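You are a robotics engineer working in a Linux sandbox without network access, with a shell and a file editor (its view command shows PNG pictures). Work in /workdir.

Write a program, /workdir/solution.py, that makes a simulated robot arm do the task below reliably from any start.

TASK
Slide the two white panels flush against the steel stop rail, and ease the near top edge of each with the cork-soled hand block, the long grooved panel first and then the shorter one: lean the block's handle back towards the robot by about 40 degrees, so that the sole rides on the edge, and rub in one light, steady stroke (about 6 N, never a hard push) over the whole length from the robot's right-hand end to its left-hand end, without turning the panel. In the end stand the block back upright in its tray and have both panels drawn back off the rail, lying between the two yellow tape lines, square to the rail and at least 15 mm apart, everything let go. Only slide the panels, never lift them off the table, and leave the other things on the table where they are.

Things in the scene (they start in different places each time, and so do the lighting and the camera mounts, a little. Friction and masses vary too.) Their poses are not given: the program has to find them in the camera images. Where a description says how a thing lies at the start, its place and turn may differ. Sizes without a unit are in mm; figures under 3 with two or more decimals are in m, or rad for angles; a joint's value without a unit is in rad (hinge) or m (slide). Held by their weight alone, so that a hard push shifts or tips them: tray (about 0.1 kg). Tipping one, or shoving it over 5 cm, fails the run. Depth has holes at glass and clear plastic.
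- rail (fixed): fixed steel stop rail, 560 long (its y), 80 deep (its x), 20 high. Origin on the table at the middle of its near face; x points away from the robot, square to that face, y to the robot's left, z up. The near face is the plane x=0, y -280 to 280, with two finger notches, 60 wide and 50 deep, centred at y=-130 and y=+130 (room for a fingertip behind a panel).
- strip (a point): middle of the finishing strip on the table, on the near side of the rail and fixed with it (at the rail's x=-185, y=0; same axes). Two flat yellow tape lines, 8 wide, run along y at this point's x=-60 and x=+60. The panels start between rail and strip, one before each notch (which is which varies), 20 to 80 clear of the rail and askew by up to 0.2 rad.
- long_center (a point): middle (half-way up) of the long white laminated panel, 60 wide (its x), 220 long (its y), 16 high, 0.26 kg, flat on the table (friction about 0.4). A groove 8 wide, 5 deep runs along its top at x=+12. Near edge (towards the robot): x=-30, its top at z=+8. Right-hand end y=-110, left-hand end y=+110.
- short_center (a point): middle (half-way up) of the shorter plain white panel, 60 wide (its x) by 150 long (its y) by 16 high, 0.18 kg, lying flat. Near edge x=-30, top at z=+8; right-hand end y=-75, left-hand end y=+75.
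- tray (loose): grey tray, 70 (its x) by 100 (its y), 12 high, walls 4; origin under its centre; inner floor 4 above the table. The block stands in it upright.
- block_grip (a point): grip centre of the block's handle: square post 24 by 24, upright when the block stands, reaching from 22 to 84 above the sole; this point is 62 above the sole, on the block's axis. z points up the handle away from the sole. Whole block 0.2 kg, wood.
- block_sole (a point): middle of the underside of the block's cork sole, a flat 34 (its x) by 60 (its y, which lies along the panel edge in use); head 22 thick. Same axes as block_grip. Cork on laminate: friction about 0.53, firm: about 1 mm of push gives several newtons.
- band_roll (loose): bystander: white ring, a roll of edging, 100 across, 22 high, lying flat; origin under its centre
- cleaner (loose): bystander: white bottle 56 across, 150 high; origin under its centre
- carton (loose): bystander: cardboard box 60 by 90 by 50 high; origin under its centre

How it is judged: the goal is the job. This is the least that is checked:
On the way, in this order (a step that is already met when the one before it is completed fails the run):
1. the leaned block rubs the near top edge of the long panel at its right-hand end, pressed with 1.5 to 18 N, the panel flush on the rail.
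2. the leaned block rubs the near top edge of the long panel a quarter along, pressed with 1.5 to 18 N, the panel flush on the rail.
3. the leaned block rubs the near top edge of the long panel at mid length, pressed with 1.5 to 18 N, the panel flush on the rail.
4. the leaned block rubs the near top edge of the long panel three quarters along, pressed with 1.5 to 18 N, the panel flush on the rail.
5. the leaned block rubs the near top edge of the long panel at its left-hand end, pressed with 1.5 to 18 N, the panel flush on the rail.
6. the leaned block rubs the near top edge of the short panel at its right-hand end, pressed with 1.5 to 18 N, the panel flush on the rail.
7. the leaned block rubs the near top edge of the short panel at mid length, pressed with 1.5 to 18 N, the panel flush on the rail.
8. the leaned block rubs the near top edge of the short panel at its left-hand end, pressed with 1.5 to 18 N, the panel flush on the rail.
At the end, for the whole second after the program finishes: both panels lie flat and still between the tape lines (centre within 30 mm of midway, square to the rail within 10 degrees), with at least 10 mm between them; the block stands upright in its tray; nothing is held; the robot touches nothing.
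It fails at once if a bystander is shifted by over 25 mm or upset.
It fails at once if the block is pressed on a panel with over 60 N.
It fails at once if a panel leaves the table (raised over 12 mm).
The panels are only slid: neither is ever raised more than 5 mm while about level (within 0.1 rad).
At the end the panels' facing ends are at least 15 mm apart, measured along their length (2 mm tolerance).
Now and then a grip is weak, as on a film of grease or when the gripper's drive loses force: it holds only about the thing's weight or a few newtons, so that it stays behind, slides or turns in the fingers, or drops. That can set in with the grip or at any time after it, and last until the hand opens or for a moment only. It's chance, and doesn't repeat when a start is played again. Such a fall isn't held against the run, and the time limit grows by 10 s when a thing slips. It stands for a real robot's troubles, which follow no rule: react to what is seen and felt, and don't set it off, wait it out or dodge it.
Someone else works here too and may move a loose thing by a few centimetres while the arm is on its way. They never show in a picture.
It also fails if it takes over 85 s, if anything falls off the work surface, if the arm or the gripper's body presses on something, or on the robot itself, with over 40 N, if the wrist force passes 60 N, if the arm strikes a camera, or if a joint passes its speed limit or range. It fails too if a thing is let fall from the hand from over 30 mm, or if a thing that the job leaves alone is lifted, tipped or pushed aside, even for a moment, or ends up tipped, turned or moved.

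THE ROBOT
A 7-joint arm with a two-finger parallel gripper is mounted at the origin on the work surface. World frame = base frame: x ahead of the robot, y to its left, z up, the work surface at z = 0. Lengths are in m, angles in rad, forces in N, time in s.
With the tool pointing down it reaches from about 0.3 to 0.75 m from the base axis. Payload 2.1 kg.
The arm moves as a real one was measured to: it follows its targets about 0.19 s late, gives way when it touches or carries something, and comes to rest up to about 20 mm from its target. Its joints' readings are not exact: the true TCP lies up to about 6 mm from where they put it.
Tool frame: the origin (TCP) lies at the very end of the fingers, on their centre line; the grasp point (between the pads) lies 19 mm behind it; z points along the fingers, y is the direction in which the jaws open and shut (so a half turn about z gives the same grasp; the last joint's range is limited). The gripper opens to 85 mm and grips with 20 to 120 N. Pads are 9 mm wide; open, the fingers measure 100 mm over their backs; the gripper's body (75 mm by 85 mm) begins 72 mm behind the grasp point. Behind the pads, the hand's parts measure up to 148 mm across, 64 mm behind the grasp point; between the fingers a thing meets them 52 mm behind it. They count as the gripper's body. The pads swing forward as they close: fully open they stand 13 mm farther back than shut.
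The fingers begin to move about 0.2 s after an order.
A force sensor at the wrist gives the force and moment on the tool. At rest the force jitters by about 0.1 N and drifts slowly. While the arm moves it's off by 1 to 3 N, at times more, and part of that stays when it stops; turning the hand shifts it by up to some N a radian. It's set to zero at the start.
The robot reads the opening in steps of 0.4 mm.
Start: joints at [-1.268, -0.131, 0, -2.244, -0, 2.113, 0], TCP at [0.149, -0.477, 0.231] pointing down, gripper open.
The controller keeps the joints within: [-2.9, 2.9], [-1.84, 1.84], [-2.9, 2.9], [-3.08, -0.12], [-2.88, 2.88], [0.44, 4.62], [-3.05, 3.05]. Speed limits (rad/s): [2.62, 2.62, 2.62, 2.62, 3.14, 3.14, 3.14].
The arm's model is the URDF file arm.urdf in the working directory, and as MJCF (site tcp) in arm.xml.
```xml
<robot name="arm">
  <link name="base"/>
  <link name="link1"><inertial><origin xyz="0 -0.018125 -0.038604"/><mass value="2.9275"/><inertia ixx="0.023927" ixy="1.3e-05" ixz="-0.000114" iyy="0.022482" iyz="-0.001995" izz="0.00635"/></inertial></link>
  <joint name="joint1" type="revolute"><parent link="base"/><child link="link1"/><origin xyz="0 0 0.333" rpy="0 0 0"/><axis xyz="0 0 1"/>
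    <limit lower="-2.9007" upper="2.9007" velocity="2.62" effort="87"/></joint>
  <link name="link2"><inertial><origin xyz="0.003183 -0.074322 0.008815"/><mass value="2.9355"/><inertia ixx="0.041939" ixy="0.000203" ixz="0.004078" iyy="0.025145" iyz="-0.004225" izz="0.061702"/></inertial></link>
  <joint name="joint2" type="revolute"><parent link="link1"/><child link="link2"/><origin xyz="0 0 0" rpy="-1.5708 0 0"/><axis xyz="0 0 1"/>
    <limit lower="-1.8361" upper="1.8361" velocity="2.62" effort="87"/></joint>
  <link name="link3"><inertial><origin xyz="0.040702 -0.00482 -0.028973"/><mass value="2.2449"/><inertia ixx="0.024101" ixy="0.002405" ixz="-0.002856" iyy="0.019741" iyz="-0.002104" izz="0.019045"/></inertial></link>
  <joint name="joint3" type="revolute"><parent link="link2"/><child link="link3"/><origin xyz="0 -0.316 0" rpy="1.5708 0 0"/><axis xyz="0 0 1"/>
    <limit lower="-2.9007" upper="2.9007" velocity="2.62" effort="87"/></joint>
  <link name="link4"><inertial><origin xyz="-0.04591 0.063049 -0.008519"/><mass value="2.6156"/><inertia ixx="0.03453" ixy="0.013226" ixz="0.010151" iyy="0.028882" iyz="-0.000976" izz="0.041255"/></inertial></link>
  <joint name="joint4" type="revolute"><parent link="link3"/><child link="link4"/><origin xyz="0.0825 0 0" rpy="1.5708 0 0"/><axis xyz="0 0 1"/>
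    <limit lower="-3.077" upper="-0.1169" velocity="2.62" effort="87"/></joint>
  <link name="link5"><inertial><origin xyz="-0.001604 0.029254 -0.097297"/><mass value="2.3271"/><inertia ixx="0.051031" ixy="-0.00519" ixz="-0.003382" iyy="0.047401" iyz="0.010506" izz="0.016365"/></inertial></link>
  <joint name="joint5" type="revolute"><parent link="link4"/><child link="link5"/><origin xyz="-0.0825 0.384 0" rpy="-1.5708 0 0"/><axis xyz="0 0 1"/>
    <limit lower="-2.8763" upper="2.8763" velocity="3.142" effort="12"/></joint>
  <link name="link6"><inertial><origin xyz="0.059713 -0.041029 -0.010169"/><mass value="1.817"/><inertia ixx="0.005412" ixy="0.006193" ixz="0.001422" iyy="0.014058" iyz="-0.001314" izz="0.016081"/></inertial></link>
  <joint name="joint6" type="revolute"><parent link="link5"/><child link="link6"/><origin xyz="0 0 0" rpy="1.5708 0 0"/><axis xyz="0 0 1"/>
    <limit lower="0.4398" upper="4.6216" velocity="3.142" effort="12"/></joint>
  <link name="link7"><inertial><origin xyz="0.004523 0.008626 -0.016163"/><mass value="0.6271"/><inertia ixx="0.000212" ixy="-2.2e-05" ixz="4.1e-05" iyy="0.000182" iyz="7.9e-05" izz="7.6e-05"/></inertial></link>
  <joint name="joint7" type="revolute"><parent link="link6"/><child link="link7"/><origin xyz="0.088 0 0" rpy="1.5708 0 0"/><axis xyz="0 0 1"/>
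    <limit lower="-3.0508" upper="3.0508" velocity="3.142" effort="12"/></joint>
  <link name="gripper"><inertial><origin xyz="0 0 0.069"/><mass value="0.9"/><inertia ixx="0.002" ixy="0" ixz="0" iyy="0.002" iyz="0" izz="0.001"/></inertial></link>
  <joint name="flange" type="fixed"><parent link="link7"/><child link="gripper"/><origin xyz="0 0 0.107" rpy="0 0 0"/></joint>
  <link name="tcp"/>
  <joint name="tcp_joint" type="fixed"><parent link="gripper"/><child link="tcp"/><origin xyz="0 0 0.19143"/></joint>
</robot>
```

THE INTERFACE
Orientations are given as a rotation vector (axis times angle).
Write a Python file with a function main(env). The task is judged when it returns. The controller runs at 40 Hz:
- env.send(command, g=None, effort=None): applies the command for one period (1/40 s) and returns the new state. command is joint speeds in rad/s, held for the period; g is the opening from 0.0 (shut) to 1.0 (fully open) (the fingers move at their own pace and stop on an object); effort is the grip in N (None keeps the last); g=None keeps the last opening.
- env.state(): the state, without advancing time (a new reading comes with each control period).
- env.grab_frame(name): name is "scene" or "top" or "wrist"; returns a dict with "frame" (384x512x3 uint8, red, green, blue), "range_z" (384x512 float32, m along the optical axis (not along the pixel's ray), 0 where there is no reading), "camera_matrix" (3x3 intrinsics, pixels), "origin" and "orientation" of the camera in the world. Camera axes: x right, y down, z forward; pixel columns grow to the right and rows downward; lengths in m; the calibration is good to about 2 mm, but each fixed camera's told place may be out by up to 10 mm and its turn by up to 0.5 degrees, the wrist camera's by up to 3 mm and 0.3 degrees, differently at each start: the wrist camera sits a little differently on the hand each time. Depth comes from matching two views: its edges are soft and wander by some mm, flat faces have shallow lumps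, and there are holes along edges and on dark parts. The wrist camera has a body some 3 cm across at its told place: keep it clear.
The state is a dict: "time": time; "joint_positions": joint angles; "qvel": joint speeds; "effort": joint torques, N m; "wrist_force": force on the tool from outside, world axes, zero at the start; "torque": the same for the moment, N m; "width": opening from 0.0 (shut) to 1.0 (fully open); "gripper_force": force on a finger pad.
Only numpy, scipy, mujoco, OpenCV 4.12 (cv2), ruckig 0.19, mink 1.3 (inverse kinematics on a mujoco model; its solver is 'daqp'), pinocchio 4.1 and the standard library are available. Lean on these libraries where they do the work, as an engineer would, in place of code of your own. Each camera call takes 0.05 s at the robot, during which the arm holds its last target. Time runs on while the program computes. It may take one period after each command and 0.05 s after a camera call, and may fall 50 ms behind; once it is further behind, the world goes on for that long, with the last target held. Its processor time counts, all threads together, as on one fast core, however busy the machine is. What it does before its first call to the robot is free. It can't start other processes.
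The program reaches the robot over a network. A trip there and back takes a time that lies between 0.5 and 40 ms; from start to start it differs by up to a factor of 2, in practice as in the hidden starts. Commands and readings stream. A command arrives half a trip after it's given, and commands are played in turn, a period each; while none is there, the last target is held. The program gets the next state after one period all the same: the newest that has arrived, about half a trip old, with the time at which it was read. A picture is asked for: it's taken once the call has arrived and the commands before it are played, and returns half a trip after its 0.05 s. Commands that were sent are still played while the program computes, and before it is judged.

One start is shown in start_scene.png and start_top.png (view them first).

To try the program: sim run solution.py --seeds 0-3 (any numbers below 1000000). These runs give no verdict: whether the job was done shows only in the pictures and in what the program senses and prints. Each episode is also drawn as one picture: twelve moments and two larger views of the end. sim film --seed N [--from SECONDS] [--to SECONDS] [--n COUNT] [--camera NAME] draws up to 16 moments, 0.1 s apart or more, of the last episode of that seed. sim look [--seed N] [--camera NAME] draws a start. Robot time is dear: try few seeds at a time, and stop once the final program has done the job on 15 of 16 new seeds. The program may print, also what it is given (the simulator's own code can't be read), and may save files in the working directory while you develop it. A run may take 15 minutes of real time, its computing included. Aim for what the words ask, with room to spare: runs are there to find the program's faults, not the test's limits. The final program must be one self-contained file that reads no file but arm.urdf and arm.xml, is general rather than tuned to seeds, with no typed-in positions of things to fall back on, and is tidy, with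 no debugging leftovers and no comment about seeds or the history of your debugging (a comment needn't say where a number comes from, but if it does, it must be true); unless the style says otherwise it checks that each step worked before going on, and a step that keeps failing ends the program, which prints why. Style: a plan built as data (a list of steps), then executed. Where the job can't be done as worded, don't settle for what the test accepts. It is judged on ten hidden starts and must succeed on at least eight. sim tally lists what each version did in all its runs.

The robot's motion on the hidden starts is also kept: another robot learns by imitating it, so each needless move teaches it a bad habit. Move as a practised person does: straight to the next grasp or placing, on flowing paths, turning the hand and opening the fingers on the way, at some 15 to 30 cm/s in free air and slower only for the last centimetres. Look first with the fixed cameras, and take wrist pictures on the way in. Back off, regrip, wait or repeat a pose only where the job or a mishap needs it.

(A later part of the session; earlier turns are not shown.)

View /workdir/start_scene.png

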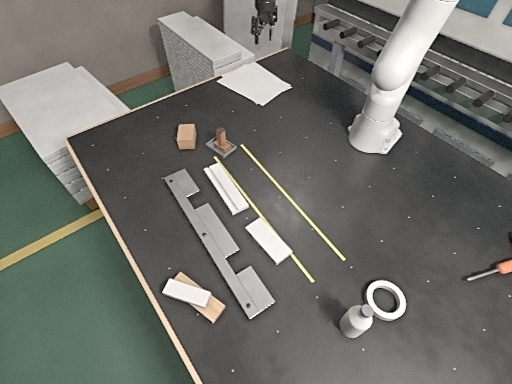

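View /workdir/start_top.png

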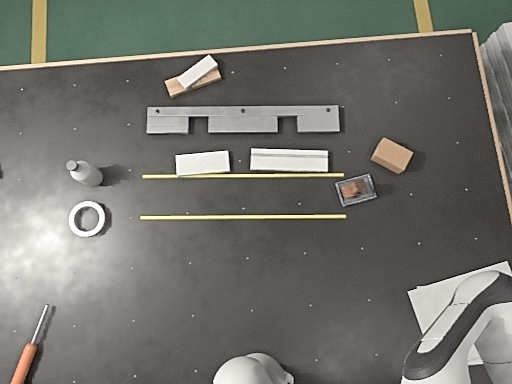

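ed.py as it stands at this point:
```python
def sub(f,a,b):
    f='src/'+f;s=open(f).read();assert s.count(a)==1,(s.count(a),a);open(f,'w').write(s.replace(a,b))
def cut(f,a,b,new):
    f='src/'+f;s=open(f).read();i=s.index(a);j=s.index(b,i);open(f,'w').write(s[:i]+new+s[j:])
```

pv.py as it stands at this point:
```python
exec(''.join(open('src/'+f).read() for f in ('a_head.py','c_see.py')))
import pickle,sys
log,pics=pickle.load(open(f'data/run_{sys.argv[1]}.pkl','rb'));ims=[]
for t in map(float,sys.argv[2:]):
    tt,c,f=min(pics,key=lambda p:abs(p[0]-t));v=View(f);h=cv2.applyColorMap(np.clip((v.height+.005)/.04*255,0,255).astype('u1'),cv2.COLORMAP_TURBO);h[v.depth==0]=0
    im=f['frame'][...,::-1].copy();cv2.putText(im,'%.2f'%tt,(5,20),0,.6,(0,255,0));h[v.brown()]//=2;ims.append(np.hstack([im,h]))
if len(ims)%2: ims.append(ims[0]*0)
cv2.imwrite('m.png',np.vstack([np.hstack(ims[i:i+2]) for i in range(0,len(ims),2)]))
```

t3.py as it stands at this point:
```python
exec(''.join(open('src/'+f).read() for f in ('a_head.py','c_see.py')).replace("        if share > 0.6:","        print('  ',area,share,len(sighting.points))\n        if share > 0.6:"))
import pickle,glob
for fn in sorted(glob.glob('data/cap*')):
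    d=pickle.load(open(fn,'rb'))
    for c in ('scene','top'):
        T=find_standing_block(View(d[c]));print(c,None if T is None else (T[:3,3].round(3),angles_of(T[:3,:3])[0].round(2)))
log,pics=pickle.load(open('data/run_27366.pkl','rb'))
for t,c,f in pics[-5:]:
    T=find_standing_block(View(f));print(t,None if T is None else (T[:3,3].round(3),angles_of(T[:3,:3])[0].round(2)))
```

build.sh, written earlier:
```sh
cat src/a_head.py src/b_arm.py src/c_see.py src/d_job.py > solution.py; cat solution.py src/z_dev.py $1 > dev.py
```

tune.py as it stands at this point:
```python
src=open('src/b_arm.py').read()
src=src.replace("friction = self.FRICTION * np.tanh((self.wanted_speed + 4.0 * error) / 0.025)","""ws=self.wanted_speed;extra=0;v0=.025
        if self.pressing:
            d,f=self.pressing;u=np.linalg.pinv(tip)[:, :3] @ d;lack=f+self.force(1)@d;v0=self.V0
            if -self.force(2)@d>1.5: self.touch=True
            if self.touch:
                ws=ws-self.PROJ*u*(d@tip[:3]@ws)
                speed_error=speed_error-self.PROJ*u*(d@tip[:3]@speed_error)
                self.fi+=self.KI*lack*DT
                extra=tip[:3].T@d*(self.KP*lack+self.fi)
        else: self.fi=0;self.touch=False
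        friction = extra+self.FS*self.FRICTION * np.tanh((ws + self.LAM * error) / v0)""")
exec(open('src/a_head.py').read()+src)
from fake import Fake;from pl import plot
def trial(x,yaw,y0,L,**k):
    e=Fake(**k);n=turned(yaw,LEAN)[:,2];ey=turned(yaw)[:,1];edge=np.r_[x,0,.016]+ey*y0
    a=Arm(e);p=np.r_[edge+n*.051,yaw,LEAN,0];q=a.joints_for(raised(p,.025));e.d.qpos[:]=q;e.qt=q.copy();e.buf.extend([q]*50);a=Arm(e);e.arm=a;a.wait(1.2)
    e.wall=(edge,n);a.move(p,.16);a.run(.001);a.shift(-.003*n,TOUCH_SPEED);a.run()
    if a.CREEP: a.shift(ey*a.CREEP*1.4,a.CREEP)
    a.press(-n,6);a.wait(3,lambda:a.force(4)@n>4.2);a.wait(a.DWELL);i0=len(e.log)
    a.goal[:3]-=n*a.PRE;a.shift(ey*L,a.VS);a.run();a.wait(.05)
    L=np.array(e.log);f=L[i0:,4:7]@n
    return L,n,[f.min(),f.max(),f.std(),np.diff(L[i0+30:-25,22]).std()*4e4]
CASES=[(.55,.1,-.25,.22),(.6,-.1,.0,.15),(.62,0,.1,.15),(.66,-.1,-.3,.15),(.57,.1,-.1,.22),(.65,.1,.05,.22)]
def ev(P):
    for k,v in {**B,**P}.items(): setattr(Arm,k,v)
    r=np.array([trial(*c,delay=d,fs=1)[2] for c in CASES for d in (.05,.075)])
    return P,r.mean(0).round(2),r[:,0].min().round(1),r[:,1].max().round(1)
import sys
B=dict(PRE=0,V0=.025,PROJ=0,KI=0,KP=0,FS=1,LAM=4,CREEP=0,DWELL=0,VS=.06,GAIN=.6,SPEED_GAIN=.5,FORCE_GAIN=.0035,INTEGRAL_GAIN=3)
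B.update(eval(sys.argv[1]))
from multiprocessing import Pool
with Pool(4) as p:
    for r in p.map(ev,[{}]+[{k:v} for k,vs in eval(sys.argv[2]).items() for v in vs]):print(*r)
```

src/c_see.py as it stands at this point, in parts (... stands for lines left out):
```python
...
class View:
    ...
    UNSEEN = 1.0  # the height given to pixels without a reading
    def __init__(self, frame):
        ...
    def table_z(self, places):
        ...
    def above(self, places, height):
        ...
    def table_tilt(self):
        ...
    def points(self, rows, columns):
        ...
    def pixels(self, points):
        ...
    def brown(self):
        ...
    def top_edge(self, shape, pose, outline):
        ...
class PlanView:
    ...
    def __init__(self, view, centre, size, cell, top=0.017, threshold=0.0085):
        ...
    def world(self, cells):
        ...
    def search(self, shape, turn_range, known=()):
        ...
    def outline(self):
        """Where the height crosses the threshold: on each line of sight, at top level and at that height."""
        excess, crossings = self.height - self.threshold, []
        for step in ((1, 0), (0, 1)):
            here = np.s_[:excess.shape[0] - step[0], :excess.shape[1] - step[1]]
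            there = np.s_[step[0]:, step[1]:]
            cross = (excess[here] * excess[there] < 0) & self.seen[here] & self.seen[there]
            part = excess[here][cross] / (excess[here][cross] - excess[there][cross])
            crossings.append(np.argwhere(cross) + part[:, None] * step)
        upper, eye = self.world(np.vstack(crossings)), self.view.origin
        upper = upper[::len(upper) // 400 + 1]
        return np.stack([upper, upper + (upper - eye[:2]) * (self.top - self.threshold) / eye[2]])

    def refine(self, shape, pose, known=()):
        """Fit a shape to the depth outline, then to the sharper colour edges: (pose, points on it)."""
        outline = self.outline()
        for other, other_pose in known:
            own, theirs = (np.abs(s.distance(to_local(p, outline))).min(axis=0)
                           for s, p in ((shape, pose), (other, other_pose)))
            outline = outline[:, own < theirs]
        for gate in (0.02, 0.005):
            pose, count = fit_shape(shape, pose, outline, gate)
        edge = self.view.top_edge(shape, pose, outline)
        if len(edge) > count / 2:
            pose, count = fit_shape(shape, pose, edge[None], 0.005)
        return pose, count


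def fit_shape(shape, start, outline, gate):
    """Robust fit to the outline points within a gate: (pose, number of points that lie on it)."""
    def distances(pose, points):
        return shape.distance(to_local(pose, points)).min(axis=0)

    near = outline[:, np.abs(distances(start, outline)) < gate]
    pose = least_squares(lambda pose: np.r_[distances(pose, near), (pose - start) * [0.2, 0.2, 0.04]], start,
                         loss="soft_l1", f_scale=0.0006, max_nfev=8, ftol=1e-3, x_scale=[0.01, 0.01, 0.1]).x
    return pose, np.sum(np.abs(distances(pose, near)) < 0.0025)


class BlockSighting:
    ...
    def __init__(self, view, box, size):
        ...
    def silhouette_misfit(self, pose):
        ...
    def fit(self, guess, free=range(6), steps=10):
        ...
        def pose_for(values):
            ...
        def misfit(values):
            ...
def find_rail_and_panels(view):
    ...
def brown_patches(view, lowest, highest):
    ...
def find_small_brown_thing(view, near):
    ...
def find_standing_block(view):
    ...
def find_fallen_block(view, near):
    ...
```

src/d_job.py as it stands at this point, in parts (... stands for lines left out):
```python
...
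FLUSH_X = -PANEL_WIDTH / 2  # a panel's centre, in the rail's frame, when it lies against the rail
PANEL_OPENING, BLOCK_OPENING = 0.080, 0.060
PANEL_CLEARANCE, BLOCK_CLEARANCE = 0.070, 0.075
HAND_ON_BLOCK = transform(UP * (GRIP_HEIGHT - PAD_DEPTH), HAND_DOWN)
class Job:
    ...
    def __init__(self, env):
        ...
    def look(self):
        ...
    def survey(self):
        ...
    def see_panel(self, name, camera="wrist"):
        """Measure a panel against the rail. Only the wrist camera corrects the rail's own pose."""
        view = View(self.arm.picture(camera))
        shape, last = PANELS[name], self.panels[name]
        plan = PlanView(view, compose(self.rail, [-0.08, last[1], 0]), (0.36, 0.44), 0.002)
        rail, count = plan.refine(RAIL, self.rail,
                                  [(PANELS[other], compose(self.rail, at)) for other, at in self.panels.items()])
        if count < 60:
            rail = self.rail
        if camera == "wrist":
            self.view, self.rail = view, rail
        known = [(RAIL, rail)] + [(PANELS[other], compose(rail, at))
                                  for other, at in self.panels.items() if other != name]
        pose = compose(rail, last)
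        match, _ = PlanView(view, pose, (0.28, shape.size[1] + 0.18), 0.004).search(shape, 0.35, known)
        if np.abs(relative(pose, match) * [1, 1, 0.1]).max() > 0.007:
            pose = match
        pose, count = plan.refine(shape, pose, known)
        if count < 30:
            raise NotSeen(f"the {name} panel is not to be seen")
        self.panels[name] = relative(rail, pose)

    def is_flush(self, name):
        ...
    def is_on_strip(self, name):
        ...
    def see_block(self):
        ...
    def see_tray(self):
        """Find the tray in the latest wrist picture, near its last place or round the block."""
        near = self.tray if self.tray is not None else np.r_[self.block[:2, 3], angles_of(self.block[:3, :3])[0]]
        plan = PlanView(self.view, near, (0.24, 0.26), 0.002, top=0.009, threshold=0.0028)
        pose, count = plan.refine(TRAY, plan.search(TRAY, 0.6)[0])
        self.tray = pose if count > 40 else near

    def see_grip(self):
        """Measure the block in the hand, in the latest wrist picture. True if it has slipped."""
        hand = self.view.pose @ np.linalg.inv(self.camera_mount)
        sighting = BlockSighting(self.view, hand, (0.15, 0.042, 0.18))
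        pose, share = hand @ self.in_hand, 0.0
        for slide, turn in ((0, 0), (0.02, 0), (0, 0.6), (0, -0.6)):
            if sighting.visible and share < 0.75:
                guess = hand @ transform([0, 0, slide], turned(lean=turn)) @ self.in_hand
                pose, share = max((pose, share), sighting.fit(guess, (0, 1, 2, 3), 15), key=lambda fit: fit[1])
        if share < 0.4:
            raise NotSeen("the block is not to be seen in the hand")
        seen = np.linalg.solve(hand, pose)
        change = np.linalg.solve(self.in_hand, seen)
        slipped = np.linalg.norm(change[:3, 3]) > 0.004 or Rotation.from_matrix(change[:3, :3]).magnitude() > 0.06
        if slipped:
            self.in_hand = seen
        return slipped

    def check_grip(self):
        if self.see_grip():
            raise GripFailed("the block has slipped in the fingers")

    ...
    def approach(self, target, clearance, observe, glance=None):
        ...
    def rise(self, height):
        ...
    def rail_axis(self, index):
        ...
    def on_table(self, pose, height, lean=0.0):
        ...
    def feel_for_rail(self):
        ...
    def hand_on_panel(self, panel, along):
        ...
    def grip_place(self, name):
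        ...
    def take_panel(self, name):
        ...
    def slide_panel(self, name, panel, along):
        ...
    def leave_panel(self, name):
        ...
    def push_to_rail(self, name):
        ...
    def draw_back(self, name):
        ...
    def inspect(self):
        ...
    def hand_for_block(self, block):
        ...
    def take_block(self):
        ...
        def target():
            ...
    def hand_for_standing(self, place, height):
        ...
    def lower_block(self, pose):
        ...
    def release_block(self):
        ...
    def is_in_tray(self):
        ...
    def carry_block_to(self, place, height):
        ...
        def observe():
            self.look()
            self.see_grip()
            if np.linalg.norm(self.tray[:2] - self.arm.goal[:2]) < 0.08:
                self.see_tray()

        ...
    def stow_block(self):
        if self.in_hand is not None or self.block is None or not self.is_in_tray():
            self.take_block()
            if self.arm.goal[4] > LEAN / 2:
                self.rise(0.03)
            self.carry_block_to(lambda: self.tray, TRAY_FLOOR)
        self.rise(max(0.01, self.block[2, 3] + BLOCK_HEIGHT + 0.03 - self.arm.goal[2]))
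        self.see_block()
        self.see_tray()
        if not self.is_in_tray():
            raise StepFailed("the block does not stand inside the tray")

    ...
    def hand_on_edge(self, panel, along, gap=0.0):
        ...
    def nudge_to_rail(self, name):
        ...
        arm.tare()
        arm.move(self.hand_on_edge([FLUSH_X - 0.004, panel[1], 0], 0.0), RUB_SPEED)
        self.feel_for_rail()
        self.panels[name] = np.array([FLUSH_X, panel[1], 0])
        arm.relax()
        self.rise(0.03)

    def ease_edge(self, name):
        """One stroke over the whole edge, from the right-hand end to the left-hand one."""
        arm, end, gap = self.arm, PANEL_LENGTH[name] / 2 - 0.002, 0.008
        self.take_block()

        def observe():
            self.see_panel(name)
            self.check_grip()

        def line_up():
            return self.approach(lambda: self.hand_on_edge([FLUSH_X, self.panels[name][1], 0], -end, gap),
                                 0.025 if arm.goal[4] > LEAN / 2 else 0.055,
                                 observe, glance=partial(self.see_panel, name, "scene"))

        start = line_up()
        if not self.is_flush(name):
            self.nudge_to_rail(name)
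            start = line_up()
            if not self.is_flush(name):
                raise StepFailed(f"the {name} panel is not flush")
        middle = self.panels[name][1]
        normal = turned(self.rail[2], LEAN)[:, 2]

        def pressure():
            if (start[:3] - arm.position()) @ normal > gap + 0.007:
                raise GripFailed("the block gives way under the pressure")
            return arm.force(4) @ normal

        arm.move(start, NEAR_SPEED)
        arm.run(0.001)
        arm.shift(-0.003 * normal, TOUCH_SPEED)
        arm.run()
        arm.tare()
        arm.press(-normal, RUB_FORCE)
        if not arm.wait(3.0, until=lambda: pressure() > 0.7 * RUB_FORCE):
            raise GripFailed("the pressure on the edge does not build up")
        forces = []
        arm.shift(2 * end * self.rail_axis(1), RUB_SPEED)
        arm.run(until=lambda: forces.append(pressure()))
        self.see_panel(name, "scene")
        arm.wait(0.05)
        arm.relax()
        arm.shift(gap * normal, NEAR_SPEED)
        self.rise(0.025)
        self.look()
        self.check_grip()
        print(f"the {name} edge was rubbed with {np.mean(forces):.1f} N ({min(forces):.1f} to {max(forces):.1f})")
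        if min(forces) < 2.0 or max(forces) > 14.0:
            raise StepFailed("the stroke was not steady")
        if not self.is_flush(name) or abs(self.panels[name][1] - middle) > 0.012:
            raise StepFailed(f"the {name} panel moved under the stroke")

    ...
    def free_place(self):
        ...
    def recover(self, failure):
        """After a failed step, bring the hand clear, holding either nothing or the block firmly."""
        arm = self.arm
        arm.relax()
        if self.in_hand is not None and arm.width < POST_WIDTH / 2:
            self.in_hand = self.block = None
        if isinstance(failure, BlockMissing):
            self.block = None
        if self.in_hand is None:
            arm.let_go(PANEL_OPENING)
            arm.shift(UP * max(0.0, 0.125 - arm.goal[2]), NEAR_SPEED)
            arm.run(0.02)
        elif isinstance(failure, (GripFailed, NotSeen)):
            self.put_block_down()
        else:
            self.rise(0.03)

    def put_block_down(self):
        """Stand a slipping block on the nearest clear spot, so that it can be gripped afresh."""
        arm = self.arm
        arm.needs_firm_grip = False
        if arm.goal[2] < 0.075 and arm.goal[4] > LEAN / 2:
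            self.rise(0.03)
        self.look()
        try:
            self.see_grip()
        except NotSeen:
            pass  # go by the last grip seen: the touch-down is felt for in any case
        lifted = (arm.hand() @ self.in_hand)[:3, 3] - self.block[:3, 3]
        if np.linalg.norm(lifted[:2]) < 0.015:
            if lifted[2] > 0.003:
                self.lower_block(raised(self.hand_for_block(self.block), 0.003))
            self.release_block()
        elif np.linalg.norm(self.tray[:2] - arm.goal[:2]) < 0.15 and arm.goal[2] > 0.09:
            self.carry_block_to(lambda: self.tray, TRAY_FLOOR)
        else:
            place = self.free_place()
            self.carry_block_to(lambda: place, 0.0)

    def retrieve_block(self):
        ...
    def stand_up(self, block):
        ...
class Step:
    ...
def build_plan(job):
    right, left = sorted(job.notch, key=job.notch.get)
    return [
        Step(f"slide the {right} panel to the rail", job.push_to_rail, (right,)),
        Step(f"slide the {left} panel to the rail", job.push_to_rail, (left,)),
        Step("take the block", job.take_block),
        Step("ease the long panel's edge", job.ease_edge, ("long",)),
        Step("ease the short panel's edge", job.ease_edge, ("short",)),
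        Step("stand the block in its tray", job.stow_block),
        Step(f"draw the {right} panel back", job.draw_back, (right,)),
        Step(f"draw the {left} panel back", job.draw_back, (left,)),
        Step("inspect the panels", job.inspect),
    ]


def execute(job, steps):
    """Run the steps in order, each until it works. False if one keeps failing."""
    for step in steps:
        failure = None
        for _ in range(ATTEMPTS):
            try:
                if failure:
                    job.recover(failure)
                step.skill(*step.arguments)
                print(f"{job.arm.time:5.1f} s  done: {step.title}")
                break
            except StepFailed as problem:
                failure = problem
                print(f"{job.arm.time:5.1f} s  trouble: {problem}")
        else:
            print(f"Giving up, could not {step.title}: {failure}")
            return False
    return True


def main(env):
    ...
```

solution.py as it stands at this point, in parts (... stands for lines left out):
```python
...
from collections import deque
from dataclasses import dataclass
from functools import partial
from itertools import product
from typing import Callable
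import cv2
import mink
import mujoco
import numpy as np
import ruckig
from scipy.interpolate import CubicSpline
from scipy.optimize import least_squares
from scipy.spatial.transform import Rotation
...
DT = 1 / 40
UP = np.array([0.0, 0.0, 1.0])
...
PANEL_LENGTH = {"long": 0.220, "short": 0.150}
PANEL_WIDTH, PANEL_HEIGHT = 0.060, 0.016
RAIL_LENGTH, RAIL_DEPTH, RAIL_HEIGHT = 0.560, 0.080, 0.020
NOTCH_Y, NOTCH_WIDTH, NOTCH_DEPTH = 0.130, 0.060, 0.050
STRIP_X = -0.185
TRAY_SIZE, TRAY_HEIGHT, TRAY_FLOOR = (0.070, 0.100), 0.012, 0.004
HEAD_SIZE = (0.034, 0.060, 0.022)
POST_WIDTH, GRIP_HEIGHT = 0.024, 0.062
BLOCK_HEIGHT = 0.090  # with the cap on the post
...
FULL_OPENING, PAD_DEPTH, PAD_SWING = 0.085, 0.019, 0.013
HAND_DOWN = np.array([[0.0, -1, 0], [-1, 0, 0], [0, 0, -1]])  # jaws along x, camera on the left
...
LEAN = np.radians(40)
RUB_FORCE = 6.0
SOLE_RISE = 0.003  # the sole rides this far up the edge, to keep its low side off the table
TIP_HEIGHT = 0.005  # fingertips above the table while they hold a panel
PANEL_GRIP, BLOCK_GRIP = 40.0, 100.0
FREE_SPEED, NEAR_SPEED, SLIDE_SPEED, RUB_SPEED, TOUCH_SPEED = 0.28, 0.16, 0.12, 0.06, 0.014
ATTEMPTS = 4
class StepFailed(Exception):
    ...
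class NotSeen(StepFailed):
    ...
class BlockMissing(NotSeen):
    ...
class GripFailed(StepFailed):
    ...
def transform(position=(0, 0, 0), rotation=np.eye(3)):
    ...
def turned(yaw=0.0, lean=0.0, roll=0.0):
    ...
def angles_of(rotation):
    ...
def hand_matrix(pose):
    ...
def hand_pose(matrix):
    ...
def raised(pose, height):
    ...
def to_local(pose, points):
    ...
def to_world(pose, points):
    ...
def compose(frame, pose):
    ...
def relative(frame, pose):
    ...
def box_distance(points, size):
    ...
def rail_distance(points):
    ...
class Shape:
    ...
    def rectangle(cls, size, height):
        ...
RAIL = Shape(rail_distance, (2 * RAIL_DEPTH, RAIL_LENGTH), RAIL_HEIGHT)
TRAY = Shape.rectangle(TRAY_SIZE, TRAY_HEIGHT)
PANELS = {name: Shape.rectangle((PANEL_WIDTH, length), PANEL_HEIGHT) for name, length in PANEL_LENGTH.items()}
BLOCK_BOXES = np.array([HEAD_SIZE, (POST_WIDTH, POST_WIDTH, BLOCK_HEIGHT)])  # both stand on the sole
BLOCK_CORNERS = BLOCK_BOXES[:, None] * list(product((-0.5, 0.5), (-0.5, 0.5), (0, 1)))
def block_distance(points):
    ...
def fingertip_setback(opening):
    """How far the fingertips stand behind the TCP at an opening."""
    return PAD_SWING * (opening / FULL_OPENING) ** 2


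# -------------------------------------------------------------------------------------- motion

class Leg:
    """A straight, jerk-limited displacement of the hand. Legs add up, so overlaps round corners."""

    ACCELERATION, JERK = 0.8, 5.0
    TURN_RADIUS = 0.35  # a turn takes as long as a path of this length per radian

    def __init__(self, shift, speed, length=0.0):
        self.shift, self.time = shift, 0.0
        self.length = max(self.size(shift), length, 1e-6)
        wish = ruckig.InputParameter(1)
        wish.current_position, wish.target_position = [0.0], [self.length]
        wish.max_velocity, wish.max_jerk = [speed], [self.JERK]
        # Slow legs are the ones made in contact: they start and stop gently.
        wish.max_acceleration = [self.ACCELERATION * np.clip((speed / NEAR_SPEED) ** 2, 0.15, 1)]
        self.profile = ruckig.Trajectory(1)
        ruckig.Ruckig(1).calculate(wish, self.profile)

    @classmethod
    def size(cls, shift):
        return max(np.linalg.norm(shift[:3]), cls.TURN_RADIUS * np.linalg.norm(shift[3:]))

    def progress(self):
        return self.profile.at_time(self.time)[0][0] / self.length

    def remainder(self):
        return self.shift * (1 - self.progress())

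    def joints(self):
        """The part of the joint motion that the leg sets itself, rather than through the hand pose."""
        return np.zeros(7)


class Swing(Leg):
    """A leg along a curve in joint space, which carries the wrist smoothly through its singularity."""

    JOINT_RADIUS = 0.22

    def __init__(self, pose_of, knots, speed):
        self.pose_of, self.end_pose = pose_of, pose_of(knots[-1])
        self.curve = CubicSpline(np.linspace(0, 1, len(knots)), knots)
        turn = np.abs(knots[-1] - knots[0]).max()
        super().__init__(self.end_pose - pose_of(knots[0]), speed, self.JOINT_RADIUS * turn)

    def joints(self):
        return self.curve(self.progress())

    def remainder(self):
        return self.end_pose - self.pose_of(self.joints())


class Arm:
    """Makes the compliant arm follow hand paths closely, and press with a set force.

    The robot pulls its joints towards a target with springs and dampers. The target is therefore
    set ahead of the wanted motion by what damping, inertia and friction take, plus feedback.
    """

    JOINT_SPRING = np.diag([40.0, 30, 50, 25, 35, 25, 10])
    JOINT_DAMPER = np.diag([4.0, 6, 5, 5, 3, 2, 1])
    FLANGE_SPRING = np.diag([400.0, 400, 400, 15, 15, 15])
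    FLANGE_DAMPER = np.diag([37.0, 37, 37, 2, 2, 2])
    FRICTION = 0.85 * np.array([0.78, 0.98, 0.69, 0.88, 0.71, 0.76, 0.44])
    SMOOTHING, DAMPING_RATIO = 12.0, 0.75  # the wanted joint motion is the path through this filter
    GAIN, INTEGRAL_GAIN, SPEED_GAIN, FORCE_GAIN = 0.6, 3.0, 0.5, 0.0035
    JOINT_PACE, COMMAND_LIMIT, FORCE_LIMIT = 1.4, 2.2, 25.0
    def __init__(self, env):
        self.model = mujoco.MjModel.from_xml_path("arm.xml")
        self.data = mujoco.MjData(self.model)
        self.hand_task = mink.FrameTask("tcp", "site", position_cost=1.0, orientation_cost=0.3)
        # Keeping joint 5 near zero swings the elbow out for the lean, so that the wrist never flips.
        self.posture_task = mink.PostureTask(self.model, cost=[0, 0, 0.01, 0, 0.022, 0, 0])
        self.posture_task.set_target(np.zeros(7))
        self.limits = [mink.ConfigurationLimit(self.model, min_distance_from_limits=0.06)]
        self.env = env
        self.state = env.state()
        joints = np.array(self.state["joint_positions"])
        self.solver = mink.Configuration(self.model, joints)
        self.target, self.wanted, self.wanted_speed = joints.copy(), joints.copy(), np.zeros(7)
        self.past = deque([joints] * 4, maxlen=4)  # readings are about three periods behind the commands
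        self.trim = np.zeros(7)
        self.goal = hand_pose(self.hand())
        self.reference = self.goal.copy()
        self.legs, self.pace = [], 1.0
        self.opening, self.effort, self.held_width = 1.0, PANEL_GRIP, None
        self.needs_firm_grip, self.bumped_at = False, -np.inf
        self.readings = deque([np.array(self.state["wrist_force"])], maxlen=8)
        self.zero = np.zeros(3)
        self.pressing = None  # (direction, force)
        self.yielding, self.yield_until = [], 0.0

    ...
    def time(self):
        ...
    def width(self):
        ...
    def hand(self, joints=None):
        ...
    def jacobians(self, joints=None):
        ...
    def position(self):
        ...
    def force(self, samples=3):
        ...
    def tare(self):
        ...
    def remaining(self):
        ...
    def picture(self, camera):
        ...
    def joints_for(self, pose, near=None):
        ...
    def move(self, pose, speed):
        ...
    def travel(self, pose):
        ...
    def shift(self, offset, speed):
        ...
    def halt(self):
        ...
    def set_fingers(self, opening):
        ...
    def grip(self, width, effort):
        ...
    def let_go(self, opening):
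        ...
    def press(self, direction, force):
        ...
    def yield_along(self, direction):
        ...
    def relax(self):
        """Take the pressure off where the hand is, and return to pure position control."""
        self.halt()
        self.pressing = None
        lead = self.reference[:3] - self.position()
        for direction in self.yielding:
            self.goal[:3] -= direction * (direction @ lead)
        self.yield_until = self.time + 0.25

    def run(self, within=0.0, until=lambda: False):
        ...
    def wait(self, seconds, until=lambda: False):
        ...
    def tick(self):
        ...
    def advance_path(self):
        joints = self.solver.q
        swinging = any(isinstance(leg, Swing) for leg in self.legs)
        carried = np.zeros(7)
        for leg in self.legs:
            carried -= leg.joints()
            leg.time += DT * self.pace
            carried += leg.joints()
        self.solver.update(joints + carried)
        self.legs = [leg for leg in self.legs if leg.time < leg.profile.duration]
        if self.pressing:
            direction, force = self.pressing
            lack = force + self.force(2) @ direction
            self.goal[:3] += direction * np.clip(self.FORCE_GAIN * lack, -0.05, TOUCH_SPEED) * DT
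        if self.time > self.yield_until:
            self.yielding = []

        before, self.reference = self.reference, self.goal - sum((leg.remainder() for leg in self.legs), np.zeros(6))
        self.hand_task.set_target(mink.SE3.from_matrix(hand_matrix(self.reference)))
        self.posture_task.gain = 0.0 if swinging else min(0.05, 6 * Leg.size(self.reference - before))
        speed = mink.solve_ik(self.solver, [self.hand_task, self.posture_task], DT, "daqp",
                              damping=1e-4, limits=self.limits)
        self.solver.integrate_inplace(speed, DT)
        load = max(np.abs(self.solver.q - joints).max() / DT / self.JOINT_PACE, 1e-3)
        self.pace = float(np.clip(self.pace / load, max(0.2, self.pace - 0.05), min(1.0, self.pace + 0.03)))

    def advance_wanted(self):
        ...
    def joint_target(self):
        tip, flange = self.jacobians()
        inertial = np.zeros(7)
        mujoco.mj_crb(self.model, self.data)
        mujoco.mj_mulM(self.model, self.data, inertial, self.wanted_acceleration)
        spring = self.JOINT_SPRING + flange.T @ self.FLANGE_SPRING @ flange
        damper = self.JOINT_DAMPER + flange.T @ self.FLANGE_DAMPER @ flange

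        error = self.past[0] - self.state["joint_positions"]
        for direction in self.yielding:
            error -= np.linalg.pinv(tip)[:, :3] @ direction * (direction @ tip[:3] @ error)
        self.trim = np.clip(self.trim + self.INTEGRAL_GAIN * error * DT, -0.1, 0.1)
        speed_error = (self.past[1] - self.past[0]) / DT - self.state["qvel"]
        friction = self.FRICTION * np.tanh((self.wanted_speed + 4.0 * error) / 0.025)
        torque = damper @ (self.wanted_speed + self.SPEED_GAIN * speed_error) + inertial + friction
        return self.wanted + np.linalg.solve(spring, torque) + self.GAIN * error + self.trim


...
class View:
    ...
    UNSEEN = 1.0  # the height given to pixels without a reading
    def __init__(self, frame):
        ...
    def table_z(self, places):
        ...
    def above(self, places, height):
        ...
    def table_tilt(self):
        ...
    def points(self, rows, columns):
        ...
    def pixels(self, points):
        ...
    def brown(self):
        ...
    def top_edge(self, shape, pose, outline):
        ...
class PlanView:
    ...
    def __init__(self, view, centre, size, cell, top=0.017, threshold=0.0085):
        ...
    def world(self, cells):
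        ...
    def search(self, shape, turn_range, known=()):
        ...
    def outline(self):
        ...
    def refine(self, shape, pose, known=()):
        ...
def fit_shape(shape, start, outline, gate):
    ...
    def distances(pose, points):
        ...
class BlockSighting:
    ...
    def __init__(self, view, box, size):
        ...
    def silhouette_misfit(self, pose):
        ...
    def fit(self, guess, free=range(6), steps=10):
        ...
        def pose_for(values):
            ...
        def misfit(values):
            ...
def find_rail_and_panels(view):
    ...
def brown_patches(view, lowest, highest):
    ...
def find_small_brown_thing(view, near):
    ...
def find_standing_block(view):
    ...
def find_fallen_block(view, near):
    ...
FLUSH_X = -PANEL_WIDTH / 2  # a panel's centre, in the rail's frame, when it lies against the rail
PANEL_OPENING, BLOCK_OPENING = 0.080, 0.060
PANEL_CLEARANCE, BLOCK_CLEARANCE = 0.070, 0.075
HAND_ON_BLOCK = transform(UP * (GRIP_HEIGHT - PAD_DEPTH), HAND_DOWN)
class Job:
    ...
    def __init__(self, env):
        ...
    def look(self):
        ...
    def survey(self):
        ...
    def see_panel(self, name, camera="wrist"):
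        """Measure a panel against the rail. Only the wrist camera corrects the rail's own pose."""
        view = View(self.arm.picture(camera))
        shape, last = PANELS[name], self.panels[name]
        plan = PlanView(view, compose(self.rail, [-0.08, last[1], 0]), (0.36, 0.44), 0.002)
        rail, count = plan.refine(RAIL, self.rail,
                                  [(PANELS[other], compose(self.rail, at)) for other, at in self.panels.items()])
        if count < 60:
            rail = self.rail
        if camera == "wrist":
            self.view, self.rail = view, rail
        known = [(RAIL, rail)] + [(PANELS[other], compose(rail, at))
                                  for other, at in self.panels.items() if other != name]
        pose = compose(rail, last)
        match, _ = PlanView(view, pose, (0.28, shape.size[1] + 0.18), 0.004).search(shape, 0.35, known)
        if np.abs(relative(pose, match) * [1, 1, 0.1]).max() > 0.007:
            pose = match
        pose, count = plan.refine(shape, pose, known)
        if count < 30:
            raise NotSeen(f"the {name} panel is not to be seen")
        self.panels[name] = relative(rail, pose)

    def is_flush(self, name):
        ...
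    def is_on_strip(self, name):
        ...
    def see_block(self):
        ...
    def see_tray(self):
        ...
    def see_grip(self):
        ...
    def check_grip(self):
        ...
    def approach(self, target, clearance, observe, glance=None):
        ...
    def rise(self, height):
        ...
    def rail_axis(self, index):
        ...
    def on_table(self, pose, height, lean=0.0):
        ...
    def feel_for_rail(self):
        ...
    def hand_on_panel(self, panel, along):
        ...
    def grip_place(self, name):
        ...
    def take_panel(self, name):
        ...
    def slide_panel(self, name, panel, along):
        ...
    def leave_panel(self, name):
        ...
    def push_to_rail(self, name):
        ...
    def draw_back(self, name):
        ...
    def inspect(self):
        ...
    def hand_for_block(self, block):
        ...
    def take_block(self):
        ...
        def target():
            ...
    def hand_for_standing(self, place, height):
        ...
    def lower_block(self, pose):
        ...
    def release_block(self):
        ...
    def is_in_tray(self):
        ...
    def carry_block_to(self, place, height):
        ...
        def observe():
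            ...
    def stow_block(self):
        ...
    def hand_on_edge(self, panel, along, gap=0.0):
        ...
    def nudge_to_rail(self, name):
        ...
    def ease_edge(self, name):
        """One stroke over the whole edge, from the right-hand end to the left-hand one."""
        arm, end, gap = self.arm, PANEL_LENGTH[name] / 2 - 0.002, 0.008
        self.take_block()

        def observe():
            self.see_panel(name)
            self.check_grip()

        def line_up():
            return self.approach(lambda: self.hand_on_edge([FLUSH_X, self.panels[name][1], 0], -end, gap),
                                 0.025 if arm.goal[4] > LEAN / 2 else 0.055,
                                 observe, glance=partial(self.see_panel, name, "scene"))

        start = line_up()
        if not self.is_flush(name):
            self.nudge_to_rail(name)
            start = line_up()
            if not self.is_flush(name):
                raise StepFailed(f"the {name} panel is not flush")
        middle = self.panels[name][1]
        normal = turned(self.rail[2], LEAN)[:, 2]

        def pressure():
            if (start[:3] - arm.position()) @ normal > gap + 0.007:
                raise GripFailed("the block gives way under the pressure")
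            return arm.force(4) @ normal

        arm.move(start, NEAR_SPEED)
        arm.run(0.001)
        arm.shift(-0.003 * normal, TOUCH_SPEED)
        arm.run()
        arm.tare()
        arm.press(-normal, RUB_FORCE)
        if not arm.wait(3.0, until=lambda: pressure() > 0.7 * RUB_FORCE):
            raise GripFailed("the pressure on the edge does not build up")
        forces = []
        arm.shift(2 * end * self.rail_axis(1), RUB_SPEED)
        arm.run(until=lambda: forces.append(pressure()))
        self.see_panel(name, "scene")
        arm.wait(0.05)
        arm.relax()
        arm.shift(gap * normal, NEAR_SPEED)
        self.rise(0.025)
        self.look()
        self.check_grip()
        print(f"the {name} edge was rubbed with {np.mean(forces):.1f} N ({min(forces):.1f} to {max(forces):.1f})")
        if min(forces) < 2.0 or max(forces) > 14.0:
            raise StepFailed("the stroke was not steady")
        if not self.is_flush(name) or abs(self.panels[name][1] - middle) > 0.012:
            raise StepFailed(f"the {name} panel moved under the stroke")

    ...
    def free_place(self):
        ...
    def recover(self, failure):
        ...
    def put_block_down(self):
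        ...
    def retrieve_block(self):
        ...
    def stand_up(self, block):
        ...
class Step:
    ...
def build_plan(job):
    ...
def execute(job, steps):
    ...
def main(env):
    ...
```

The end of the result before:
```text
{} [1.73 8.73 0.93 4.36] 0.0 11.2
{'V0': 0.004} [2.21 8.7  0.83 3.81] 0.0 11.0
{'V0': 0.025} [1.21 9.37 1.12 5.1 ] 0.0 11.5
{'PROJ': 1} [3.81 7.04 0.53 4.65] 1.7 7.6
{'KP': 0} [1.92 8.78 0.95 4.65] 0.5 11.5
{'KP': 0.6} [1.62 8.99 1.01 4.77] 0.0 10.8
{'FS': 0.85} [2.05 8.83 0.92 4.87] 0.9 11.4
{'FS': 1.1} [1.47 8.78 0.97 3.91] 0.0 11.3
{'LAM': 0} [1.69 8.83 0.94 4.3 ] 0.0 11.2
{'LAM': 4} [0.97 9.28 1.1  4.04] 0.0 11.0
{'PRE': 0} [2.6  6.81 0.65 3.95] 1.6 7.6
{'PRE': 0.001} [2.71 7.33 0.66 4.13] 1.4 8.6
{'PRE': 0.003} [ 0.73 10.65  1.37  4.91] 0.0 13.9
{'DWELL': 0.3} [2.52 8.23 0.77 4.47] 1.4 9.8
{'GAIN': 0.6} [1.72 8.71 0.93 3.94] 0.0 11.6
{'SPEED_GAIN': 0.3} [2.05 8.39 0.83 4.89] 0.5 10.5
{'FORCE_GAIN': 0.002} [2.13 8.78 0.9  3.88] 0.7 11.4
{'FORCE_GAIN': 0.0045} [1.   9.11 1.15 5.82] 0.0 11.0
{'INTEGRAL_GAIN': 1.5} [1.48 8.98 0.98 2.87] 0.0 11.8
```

```bash
cd /workdir; export OMP_NUM_THREADS=1 OPENBLAS_NUM_THREADS=1
python tune.py 'dict(V0=.006,KP=.3,LAM=0,GAIN=.4,SPEED_GAIN=.5,PRE=.002,FORCE_GAIN=.003,PROJ=1,FS=.95,INTEGRAL_GAIN=2)' 'dict(V0=(.003,.012),KP=(0,.6),FS=(.8,1.1),LAM=(2,),PRE=(0,.001,.003,.004),DWELL=(.3,),GAIN=(.6,.1),SPEED_GAIN=(.2,.8),FORCE_GAIN=(.002,.0045),INTEGRAL_GAIN=(1.,3),CREEP=(.008,))'
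```

```text
{} [4.18 6.88 0.44 3.66] 2.5 8.1
{'V0': 0.003} [4.4  6.86 0.4  3.4 ] 3.5 7.9
{'V0': 0.012} [3.65 7.22 0.55 3.59] 2.1 8.5
{'KP': 0} [4.03 6.76 0.45 3.67] 2.4 8.2
{'KP': 0.6} [4.2  7.25 0.53 4.28] 2.7 7.9
{'FS': 0.8} [3.97 7.23 0.5  3.96] 2.5 8.6
{'FS': 1.1} [3.72 6.7  0.48 3.37] 2.6 7.5
{'LAM': 2} [4.19 6.92 0.45 3.48] 2.8 8.3
{'PRE': 0} [3.25 6.54 0.58 3.24] 2.1 7.0
{'PRE': 0.001} [3.79 6.57 0.48 3.43] 2.3 7.0
{'PRE': 0.003} [4.23 7.65 0.51 3.92] 2.8 9.6
{'PRE': 0.004} [4.2  8.48 0.64 4.16] 2.9 11.0
{'DWELL': 0.3} [4.23 7.02 0.44 3.63] 2.8 8.3
{'GAIN': 0.6} [4.24 6.87 0.44 3.34] 2.7 7.9
{'GAIN': 0.1} [4.14 6.92 0.45 4.64] 2.5 8.3
{'SPEED_GAIN': 0.2} [4.14 6.84 0.44 4.29] 2.4 8.1
{'SPEED_GAIN': 0.8} [4.19 6.92 0.47 3.72] 2.6 8.2
{'FORCE_GAIN': 0.002} [4.1  6.8  0.46 3.36] 2.7 8.0
{'FORCE_GAIN': 0.0045} [4.   7.24 0.56 4.76] 2.3 8.4
{'INTEGRAL_GAIN': 1.0} [4.23 6.9  0.45 2.63] 2.7 8.2
{'INTEGRAL_GAIN': 3} [4.13 6.84 0.44 4.48] 2.4 7.9
{'CREEP': 0.008} [3.75 7.13 0.5  4.91] 2.5 7.7
```

```bash
cd /workdir; export OMP_NUM_THREADS=1 OPENBLAS_NUM_THREADS=1
sed -i 's/if -self.force(2)@d>1.5: self.touch=True/if -self.force(2)@d>self.TH: self.touch=True/; s/B=dict(PRE/B=dict(TH=1.5,PRE/' tune.py
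python tune.py 'dict(V0=.004,KP=.2,LAM=0,GAIN=.6,SPEED_GAIN=.5,PRE=.002,FORCE_GAIN=.003,PROJ=1,FS=1,INTEGRAL_GAIN=1.5,TH=-99)' 'dict(TH=(1.5,),KP=(0,.4),PRE=(0,.001,.003),LAM=(.6,),INTEGRAL_GAIN=(3,),VS=(.05,.08))'
```

```text
{} [4.6  9.15 0.76 3.58] 2.6 11.5
{'TH': 1.5} [4.17 6.7  0.41 2.78] 3.2 7.6
{'KP': 0} [4.91 9.95 0.93 3.87] 3.1 12.6
{'KP': 0.4} [4.16 8.49 0.69 3.63] 2.4 10.7
{'PRE': 0} [4.18 7.99 0.59 3.36] 2.3 9.4
{'PRE': 0.001} [4.38 8.54 0.66 3.5 ] 2.5 10.4
{'PRE': 0.003} [4.83 9.72 0.86 3.57] 3.0 12.7
{'LAM': 0.6} [4.78 8.46 0.59 3.21] 3.9 10.5
{'INTEGRAL_GAIN': 3} [4.48 9.02 0.77 5.1 ] 3.0 11.4
{'VS': 0.05} [4.62 9.11 0.72 3.24] 2.6 11.5
{'VS': 0.08} [4.55 9.32 0.84 4.3 ] 2.4 11.3
```

```bash
cd /workdir; python - <<'E'
from ed import *
cut('b_arm.py','        error = self.past[0]','# -----' if 0 else '        return self.wanted + np.linalg.solve','''        def without(direction, joint_motion):
            return joint_motion - np.linalg.pinv(tip)[:, :3] @ direction * (direction @ tip[:3] @ joint_motion)

        error = self.past[0] - self.state["joint_positions"]
        speed_error = (self.past[1] - self.past[0]) / DT - self.state["qvel"]
        for direction in self.yielding:
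            error = without(direction, error)
        if self.touching:
            # In contact the joints creep, so friction is met sharply, and only for the motion that happens.
            direction, force = self.pressing
            speed_error = without(direction, speed_error)
            slip = (without(direction, self.wanted_speed) + 0.6 * error) / 0.004
            push = self.PUSH_GAIN * (force + self.force(1) @ direction) * direction
        else:
            slip, push = (self.wanted_speed + 4.0 * error) / 0.025, np.zeros(3)
        integral_gain = self.INTEGRAL_GAIN / 2 if self.touching else self.INTEGRAL_GAIN
        self.trim = np.clip(self.trim + integral_gain * error * DT, -0.1, 0.1)
        torque = (damper @ (self.wanted_speed + self.SPEED_GAIN * speed_error) + inertial
                  + self.FRICTION * np.tanh(slip) + push @ tip[:3])
''')
sub('b_arm.py',"    GAIN, INTEGRAL_GAIN, SPEED_GAIN, FORCE_GAIN = 0.6, 3.0, 0.5, 0.0035\n","    GAIN, INTEGRAL_GAIN, SPEED_GAIN = 0.6, 3.0, 0.5\n    FORCE_GAIN, PUSH_GAIN = 0.003, 0.2  # speed and extra force, per newton that is lacking\n")
sub('b_arm.py',"        self.pressing = None  # (direction, force)\n","        self.pressing, self.touching = None, False  # (direction, force), and whether contact has been made\n")
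sub('b_arm.py',"        self.halt()\n        self.pressing = None\n","        self.halt()\n        self.pressing, self.touching = None, False\n")
sub('b_arm.py',"            lack = force + self.force(2) @ direction\n","            lack = force + self.force(2) @ direction\n            self.touching = self.touching or force - lack > 1.5\n")
sub('d_job.py',"        forces = []\n","        forces = []\n        arm.goal[:3] -= 0.002 * normal  # the force would dip as the joints break free\n")
E
python pv.py 26614 35.1 28.96
cat > t3.py <<'E'
exec(open('solution.py').read().replace("        pose, count = plan.refine(shape, pose, known)\n","        p0=pose;pose, count = plan.refine(shape, pose, known);print(relative(rail,p0),relative(rail,pose),count,rail)\n"))
import pickle
log,pics=pickle.load(open('data/run_26614.pkl','rb'))
class A:
    def picture(s,c): return s.f
j=Job.__new__(Job);j.arm=A()
for t,c,f in pics:
  if c=='scene' and t>24:
    j.rail=np.array([ 0.6561, 0.0573, -0.1049]);j.panels={'long':np.array([-.03,-.13,0]),'short':np.array([-.03,.13,0])};j.arm.f=f
    print(t)
    try:j.see_panel('short',c)
    except NotSeen: pass
E
sh build.sh; python t3.py
```

View /workdir/m.png

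```text
28.9583
[-0.03  0.13  0.  ] [-0.03115794  0.13362414 -0.00612488] 56 [ 0.65115298  0.07388718 -0.09803863]
30.1833
[-0.03  0.13  0.  ] [-0.03093698  0.13101305  0.01968546] 68 [ 0.65091813  0.07197298 -0.09841215]
35.1083
[-0.03  0.13  0.  ] [-0.03160327  0.13316111 -0.00486397] 28 [ 0.65116318  0.07415512 -0.0978096 ]
41.4667
[-0.03  0.13  0.  ] [-0.03166015  0.12907723  0.0034456 ] 35 [ 0.65124098  0.07434988 -0.09767094]
46.2917
[-0.03  0.13  0.  ] [-0.03128925  0.12948295 -0.00819281] 54 [ 0.65118018  0.07325342 -0.09773608]
47.5417
[-0.03  0.13  0.  ] [-0.03148654  0.12903592 -0.00208863] 63 [ 0.65109127  0.07390252 -0.09805878]
52.4417
[-0.03  0.13  0.  ] [-3.16383648e-02  1.33369141e-01 -2.43671686e-05] 49 [ 0.65113782  0.07435237 -0.09803358]
```

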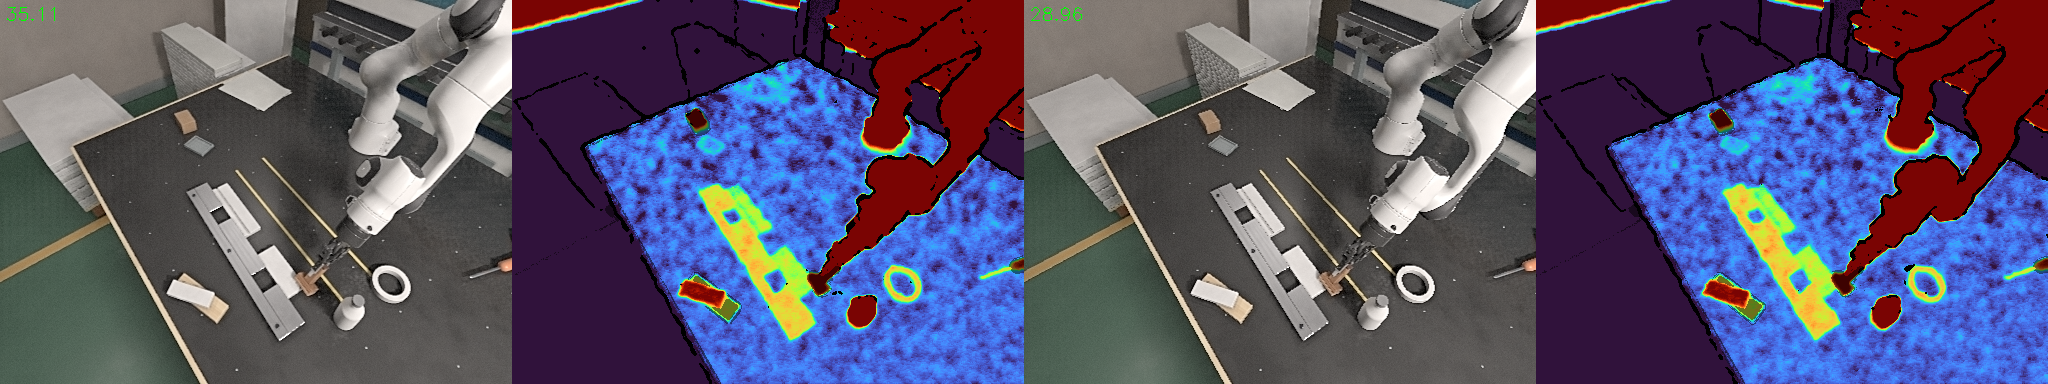

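```bash
cd /workdir; python - <<'E'
from ed import *
sub('c_see.py',"        upper = upper[::len(upper) // 400 + 1]\n","")
cut('c_see.py','    def refine','def fit_shape','''    def refine(self, shape, pose, known=()):
        """Fit a shape to the depth outline, then to the sharper colour edges: (pose, outline length seen)."""
        outline = self.outline()
        own = np.abs(shape.distance(to_local(pose, outline))).min(axis=0)
        mine = own < 0.02
        for other, other_pose in known:
            mine &= own < np.abs(other.distance(to_local(other_pose, outline))).min(axis=0)
        stride = mine.sum() // 250 + 1
        outline = outline[:, mine][:, ::stride]
        for gate in (0.02, 0.005):
            pose, count = fit_shape(shape, pose, outline, gate)
        edge = self.view.top_edge(shape, pose, outline)
        if len(edge) > count / 2:
            pose, _ = fit_shape(shape, pose, edge[None], 0.005)
        return pose, count * stride * self.cell


''')
sub('d_job.py',"rail, count = plan.refine(RAIL, self.rail,\n                                  [","rail, seen = plan.refine(RAIL, self.rail,\n                                 [")
sub('d_job.py',"if count < 60:","if seen < 0.15:")
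sub('d_job.py',"pose, count = plan.refine(shape, pose, known)\n        if count < 30:","pose, seen = plan.refine(shape, pose, known)\n        if seen < 0.06:")
sub('d_job.py',"pose, count = plan.refine(TRAY","pose, seen = plan.refine(TRAY")
sub('d_job.py',"if count > 40","if seen > 0.09")
sub('d_job.py','''            raise NotSeen("the block is not to be seen in the hand")''','''            return True''')
sub('d_job.py',"True if it has slipped.","True if it is not where it was.")
sub('d_job.py',"isinstance(failure, (GripFailed, NotSeen))","isinstance(failure, GripFailed)")
sub('d_job.py','''        try:
            self.see_grip()
        except NotSeen:
            pass  # go by the last grip seen: the touch-down is felt for in any case
''','''        self.see_grip()
''')
sub('d_job.py','''            if self.arm.goal[4] > LEAN / 2:
                self.rise(0.03)
            self.carry''','''            self.carry''')
sub('d_job.py','def ease_edge(self, name):\n        """One stroke over the whole edge, from the right-hand end to the left-hand one."""','def ease_edge(self, name, lift):\n        """One stroke over the whole edge, from the right-hand end to the left-hand one, then lift off."""')
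sub('d_job.py',"self.rise(0.025)\n        self.look()","self.rise(lift)\n        self.look()")
sub('d_job.py','("long",))','("long", 0.025))');sub('d_job.py','("short",))','("short", 0.06))')
E
sed -i 's/pose, count = plan.refine(shape, pose, known)/pose, seen = plan.refine(shape, pose, known)/g; s/pose),count,rail/pose),seen,rail/' t3.py
sh build.sh; python t3.py; sim run dev.py --seeds 2-5
```

```text
28.9583
[-0.03  0.13  0.  ] [-0.0312275   0.12918859 -0.00877285] 0.28800000000000003 [ 0.65116339  0.07438777 -0.09833317]
30.1833
[-0.03  0.13  0.  ] [-0.03096764  0.13153492  0.02122785] 0.316 [ 0.65104682  0.07318765 -0.09845211]
35.1083
[-0.03  0.13  0.  ] [-0.03160533  0.12942564 -0.00299376] 0.25 [ 0.65119534  0.07386862 -0.09758274]
41.4667
[-0.03  0.13  0.  ] [-0.03154855  0.13180247  0.00732619] 0.28600000000000003 [ 0.65112385  0.0746203  -0.09833539]
46.2917
[-0.03  0.13  0.  ] [-0.03154647  0.13112448 -0.005251  ] 0.298 [ 0.65113705  0.07260826 -0.0976712 ]
47.5417
[-0.03  0.13  0.  ] [-0.03144036  0.13245103  0.00286176] 0.298 [ 0.65115157  0.07382058 -0.09764839]
52.4417
[-0.03  0.13  0.  ] [-0.03143948  0.12868089 -0.00743576] 0.278 [ 0.65129216  0.07465456 -0.09741228]
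seed 2: ran (47.36 s, 0.22 s of it while the program computed)
  peaks (forces smoothed over 0.04 s; joint_speed as a share of its limit): {'wrist_N': 8.52, 'joint_speed': 0.52}
  printed:
      0.1 s  done: find the things
      6.5 s  done: slide the long panel to the rail
     11.6 s  done: slide the short panel to the rail
     16.3 s  done: take the block
    the long edge was rubbed with 6.0 N (4.5 to 8.2)
     24.0 s  done: ease the long panel's edge
    the short edge was rubbed with 5.7 N (5.1 to 7.0)
     29.7 s  done: ease the short panel's edge
     34.7 s  done: stand the block in its tray
     40.2 s  done: draw the long panel back
     45.5 s  done: draw the short panel back
     46.0 s  done: inspect the panels
    log 26614
seed 3: ran (47.36 s, 0.22 s of it while the program computed)
  peaks (forces smoothed over 0.04 s; joint_speed as a share of its limit): {'wrist_N': 26.75, 'joint_speed': 0.52}
  printed:
      0.1 s  done: find the things
      6.4 s  done: slide the long panel to the rail
     11.9 s  done: slide the short panel to the rail
     16.6 s  done: take the block
    the long edge was rubbed with 6.0 N (5.2 to 8.3)
     24.1 s  done: ease the long panel's edge
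    the short edge was rubbed with 5.8 N (4.0 to 6.9)
     29.7 s  done: ease the short panel's edge
     34.7 s  done: stand the block in its tray
     40.2 s  done: draw the long panel back
     45.5 s  done: draw the short panel back
     46.0 s  done: inspect the panels
    log 27871
seed 4: ran (51.7 s, 0.23 s of it while the program computed)
  peaks (forces smoothed over 0.04 s; joint_speed as a share of its limit): {'wrist_N': 8.82, 'joint_speed': 0.54}
  printed:
      0.1 s  done: find the things
      6.1 s  done: slide the long panel to the rail
     11.1 s  done: slide the short panel to the rail
     15.4 s  done: take the block
     16.9 s  trouble: the grip has gone weak
    the long edge was rubbed with 6.0 N (4.9 to 7.6)
     29.3 s  done: ease the long panel's edge
    the short edge was rubbed with 5.7 N (2.5 to 8.3)
     34.9 s  done: ease the short panel's edge
     39.4 s  done: stand the block in its tray
     44.5 s  done: draw the long panel back
     49.8 s  done: draw the short panel back
     50.3 s  done: inspect the panels
    log 25308
seed 5: ran (47.0 s, 0.23 s of it while the program computed)
  peaks (forces smoothed over 0.04 s; joint_speed as a share of its limit): {'wrist_N': 8.79, 'joint_speed': 0.55}
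  printed:
      0.1 s  done: find the things
      6.5 s  done: slide the short panel to the rail
     11.7 s  done: slide the long panel to the rail
     15.9 s  done: take the block
    the long edge was rubbed with 5.9 N (4.0 to 6.6)
     23.7 s  done: ease the long panel's edge
    the short edge was rubbed with 6.1 N (5.3 to 7.2)
     31.0 s  done: ease the short panel's edge
     34.5 s  done: stand the block in its tray
     39.8 s  done: draw the short panel back
     45.1 s  done: draw the long panel back
     45.6 s  done: inspect the panels
    log 26324
seed 2 drawn, picture: /workdir/pics/film_21_2.png
seed 3 drawn, picture: /workdir/pics/film_21_3.png
seed 4 drawn, picture: /workdir/pics/film_21_4.png
seed 5 drawn, picture: /workdir/pics/film_21_5.png
4 run
```

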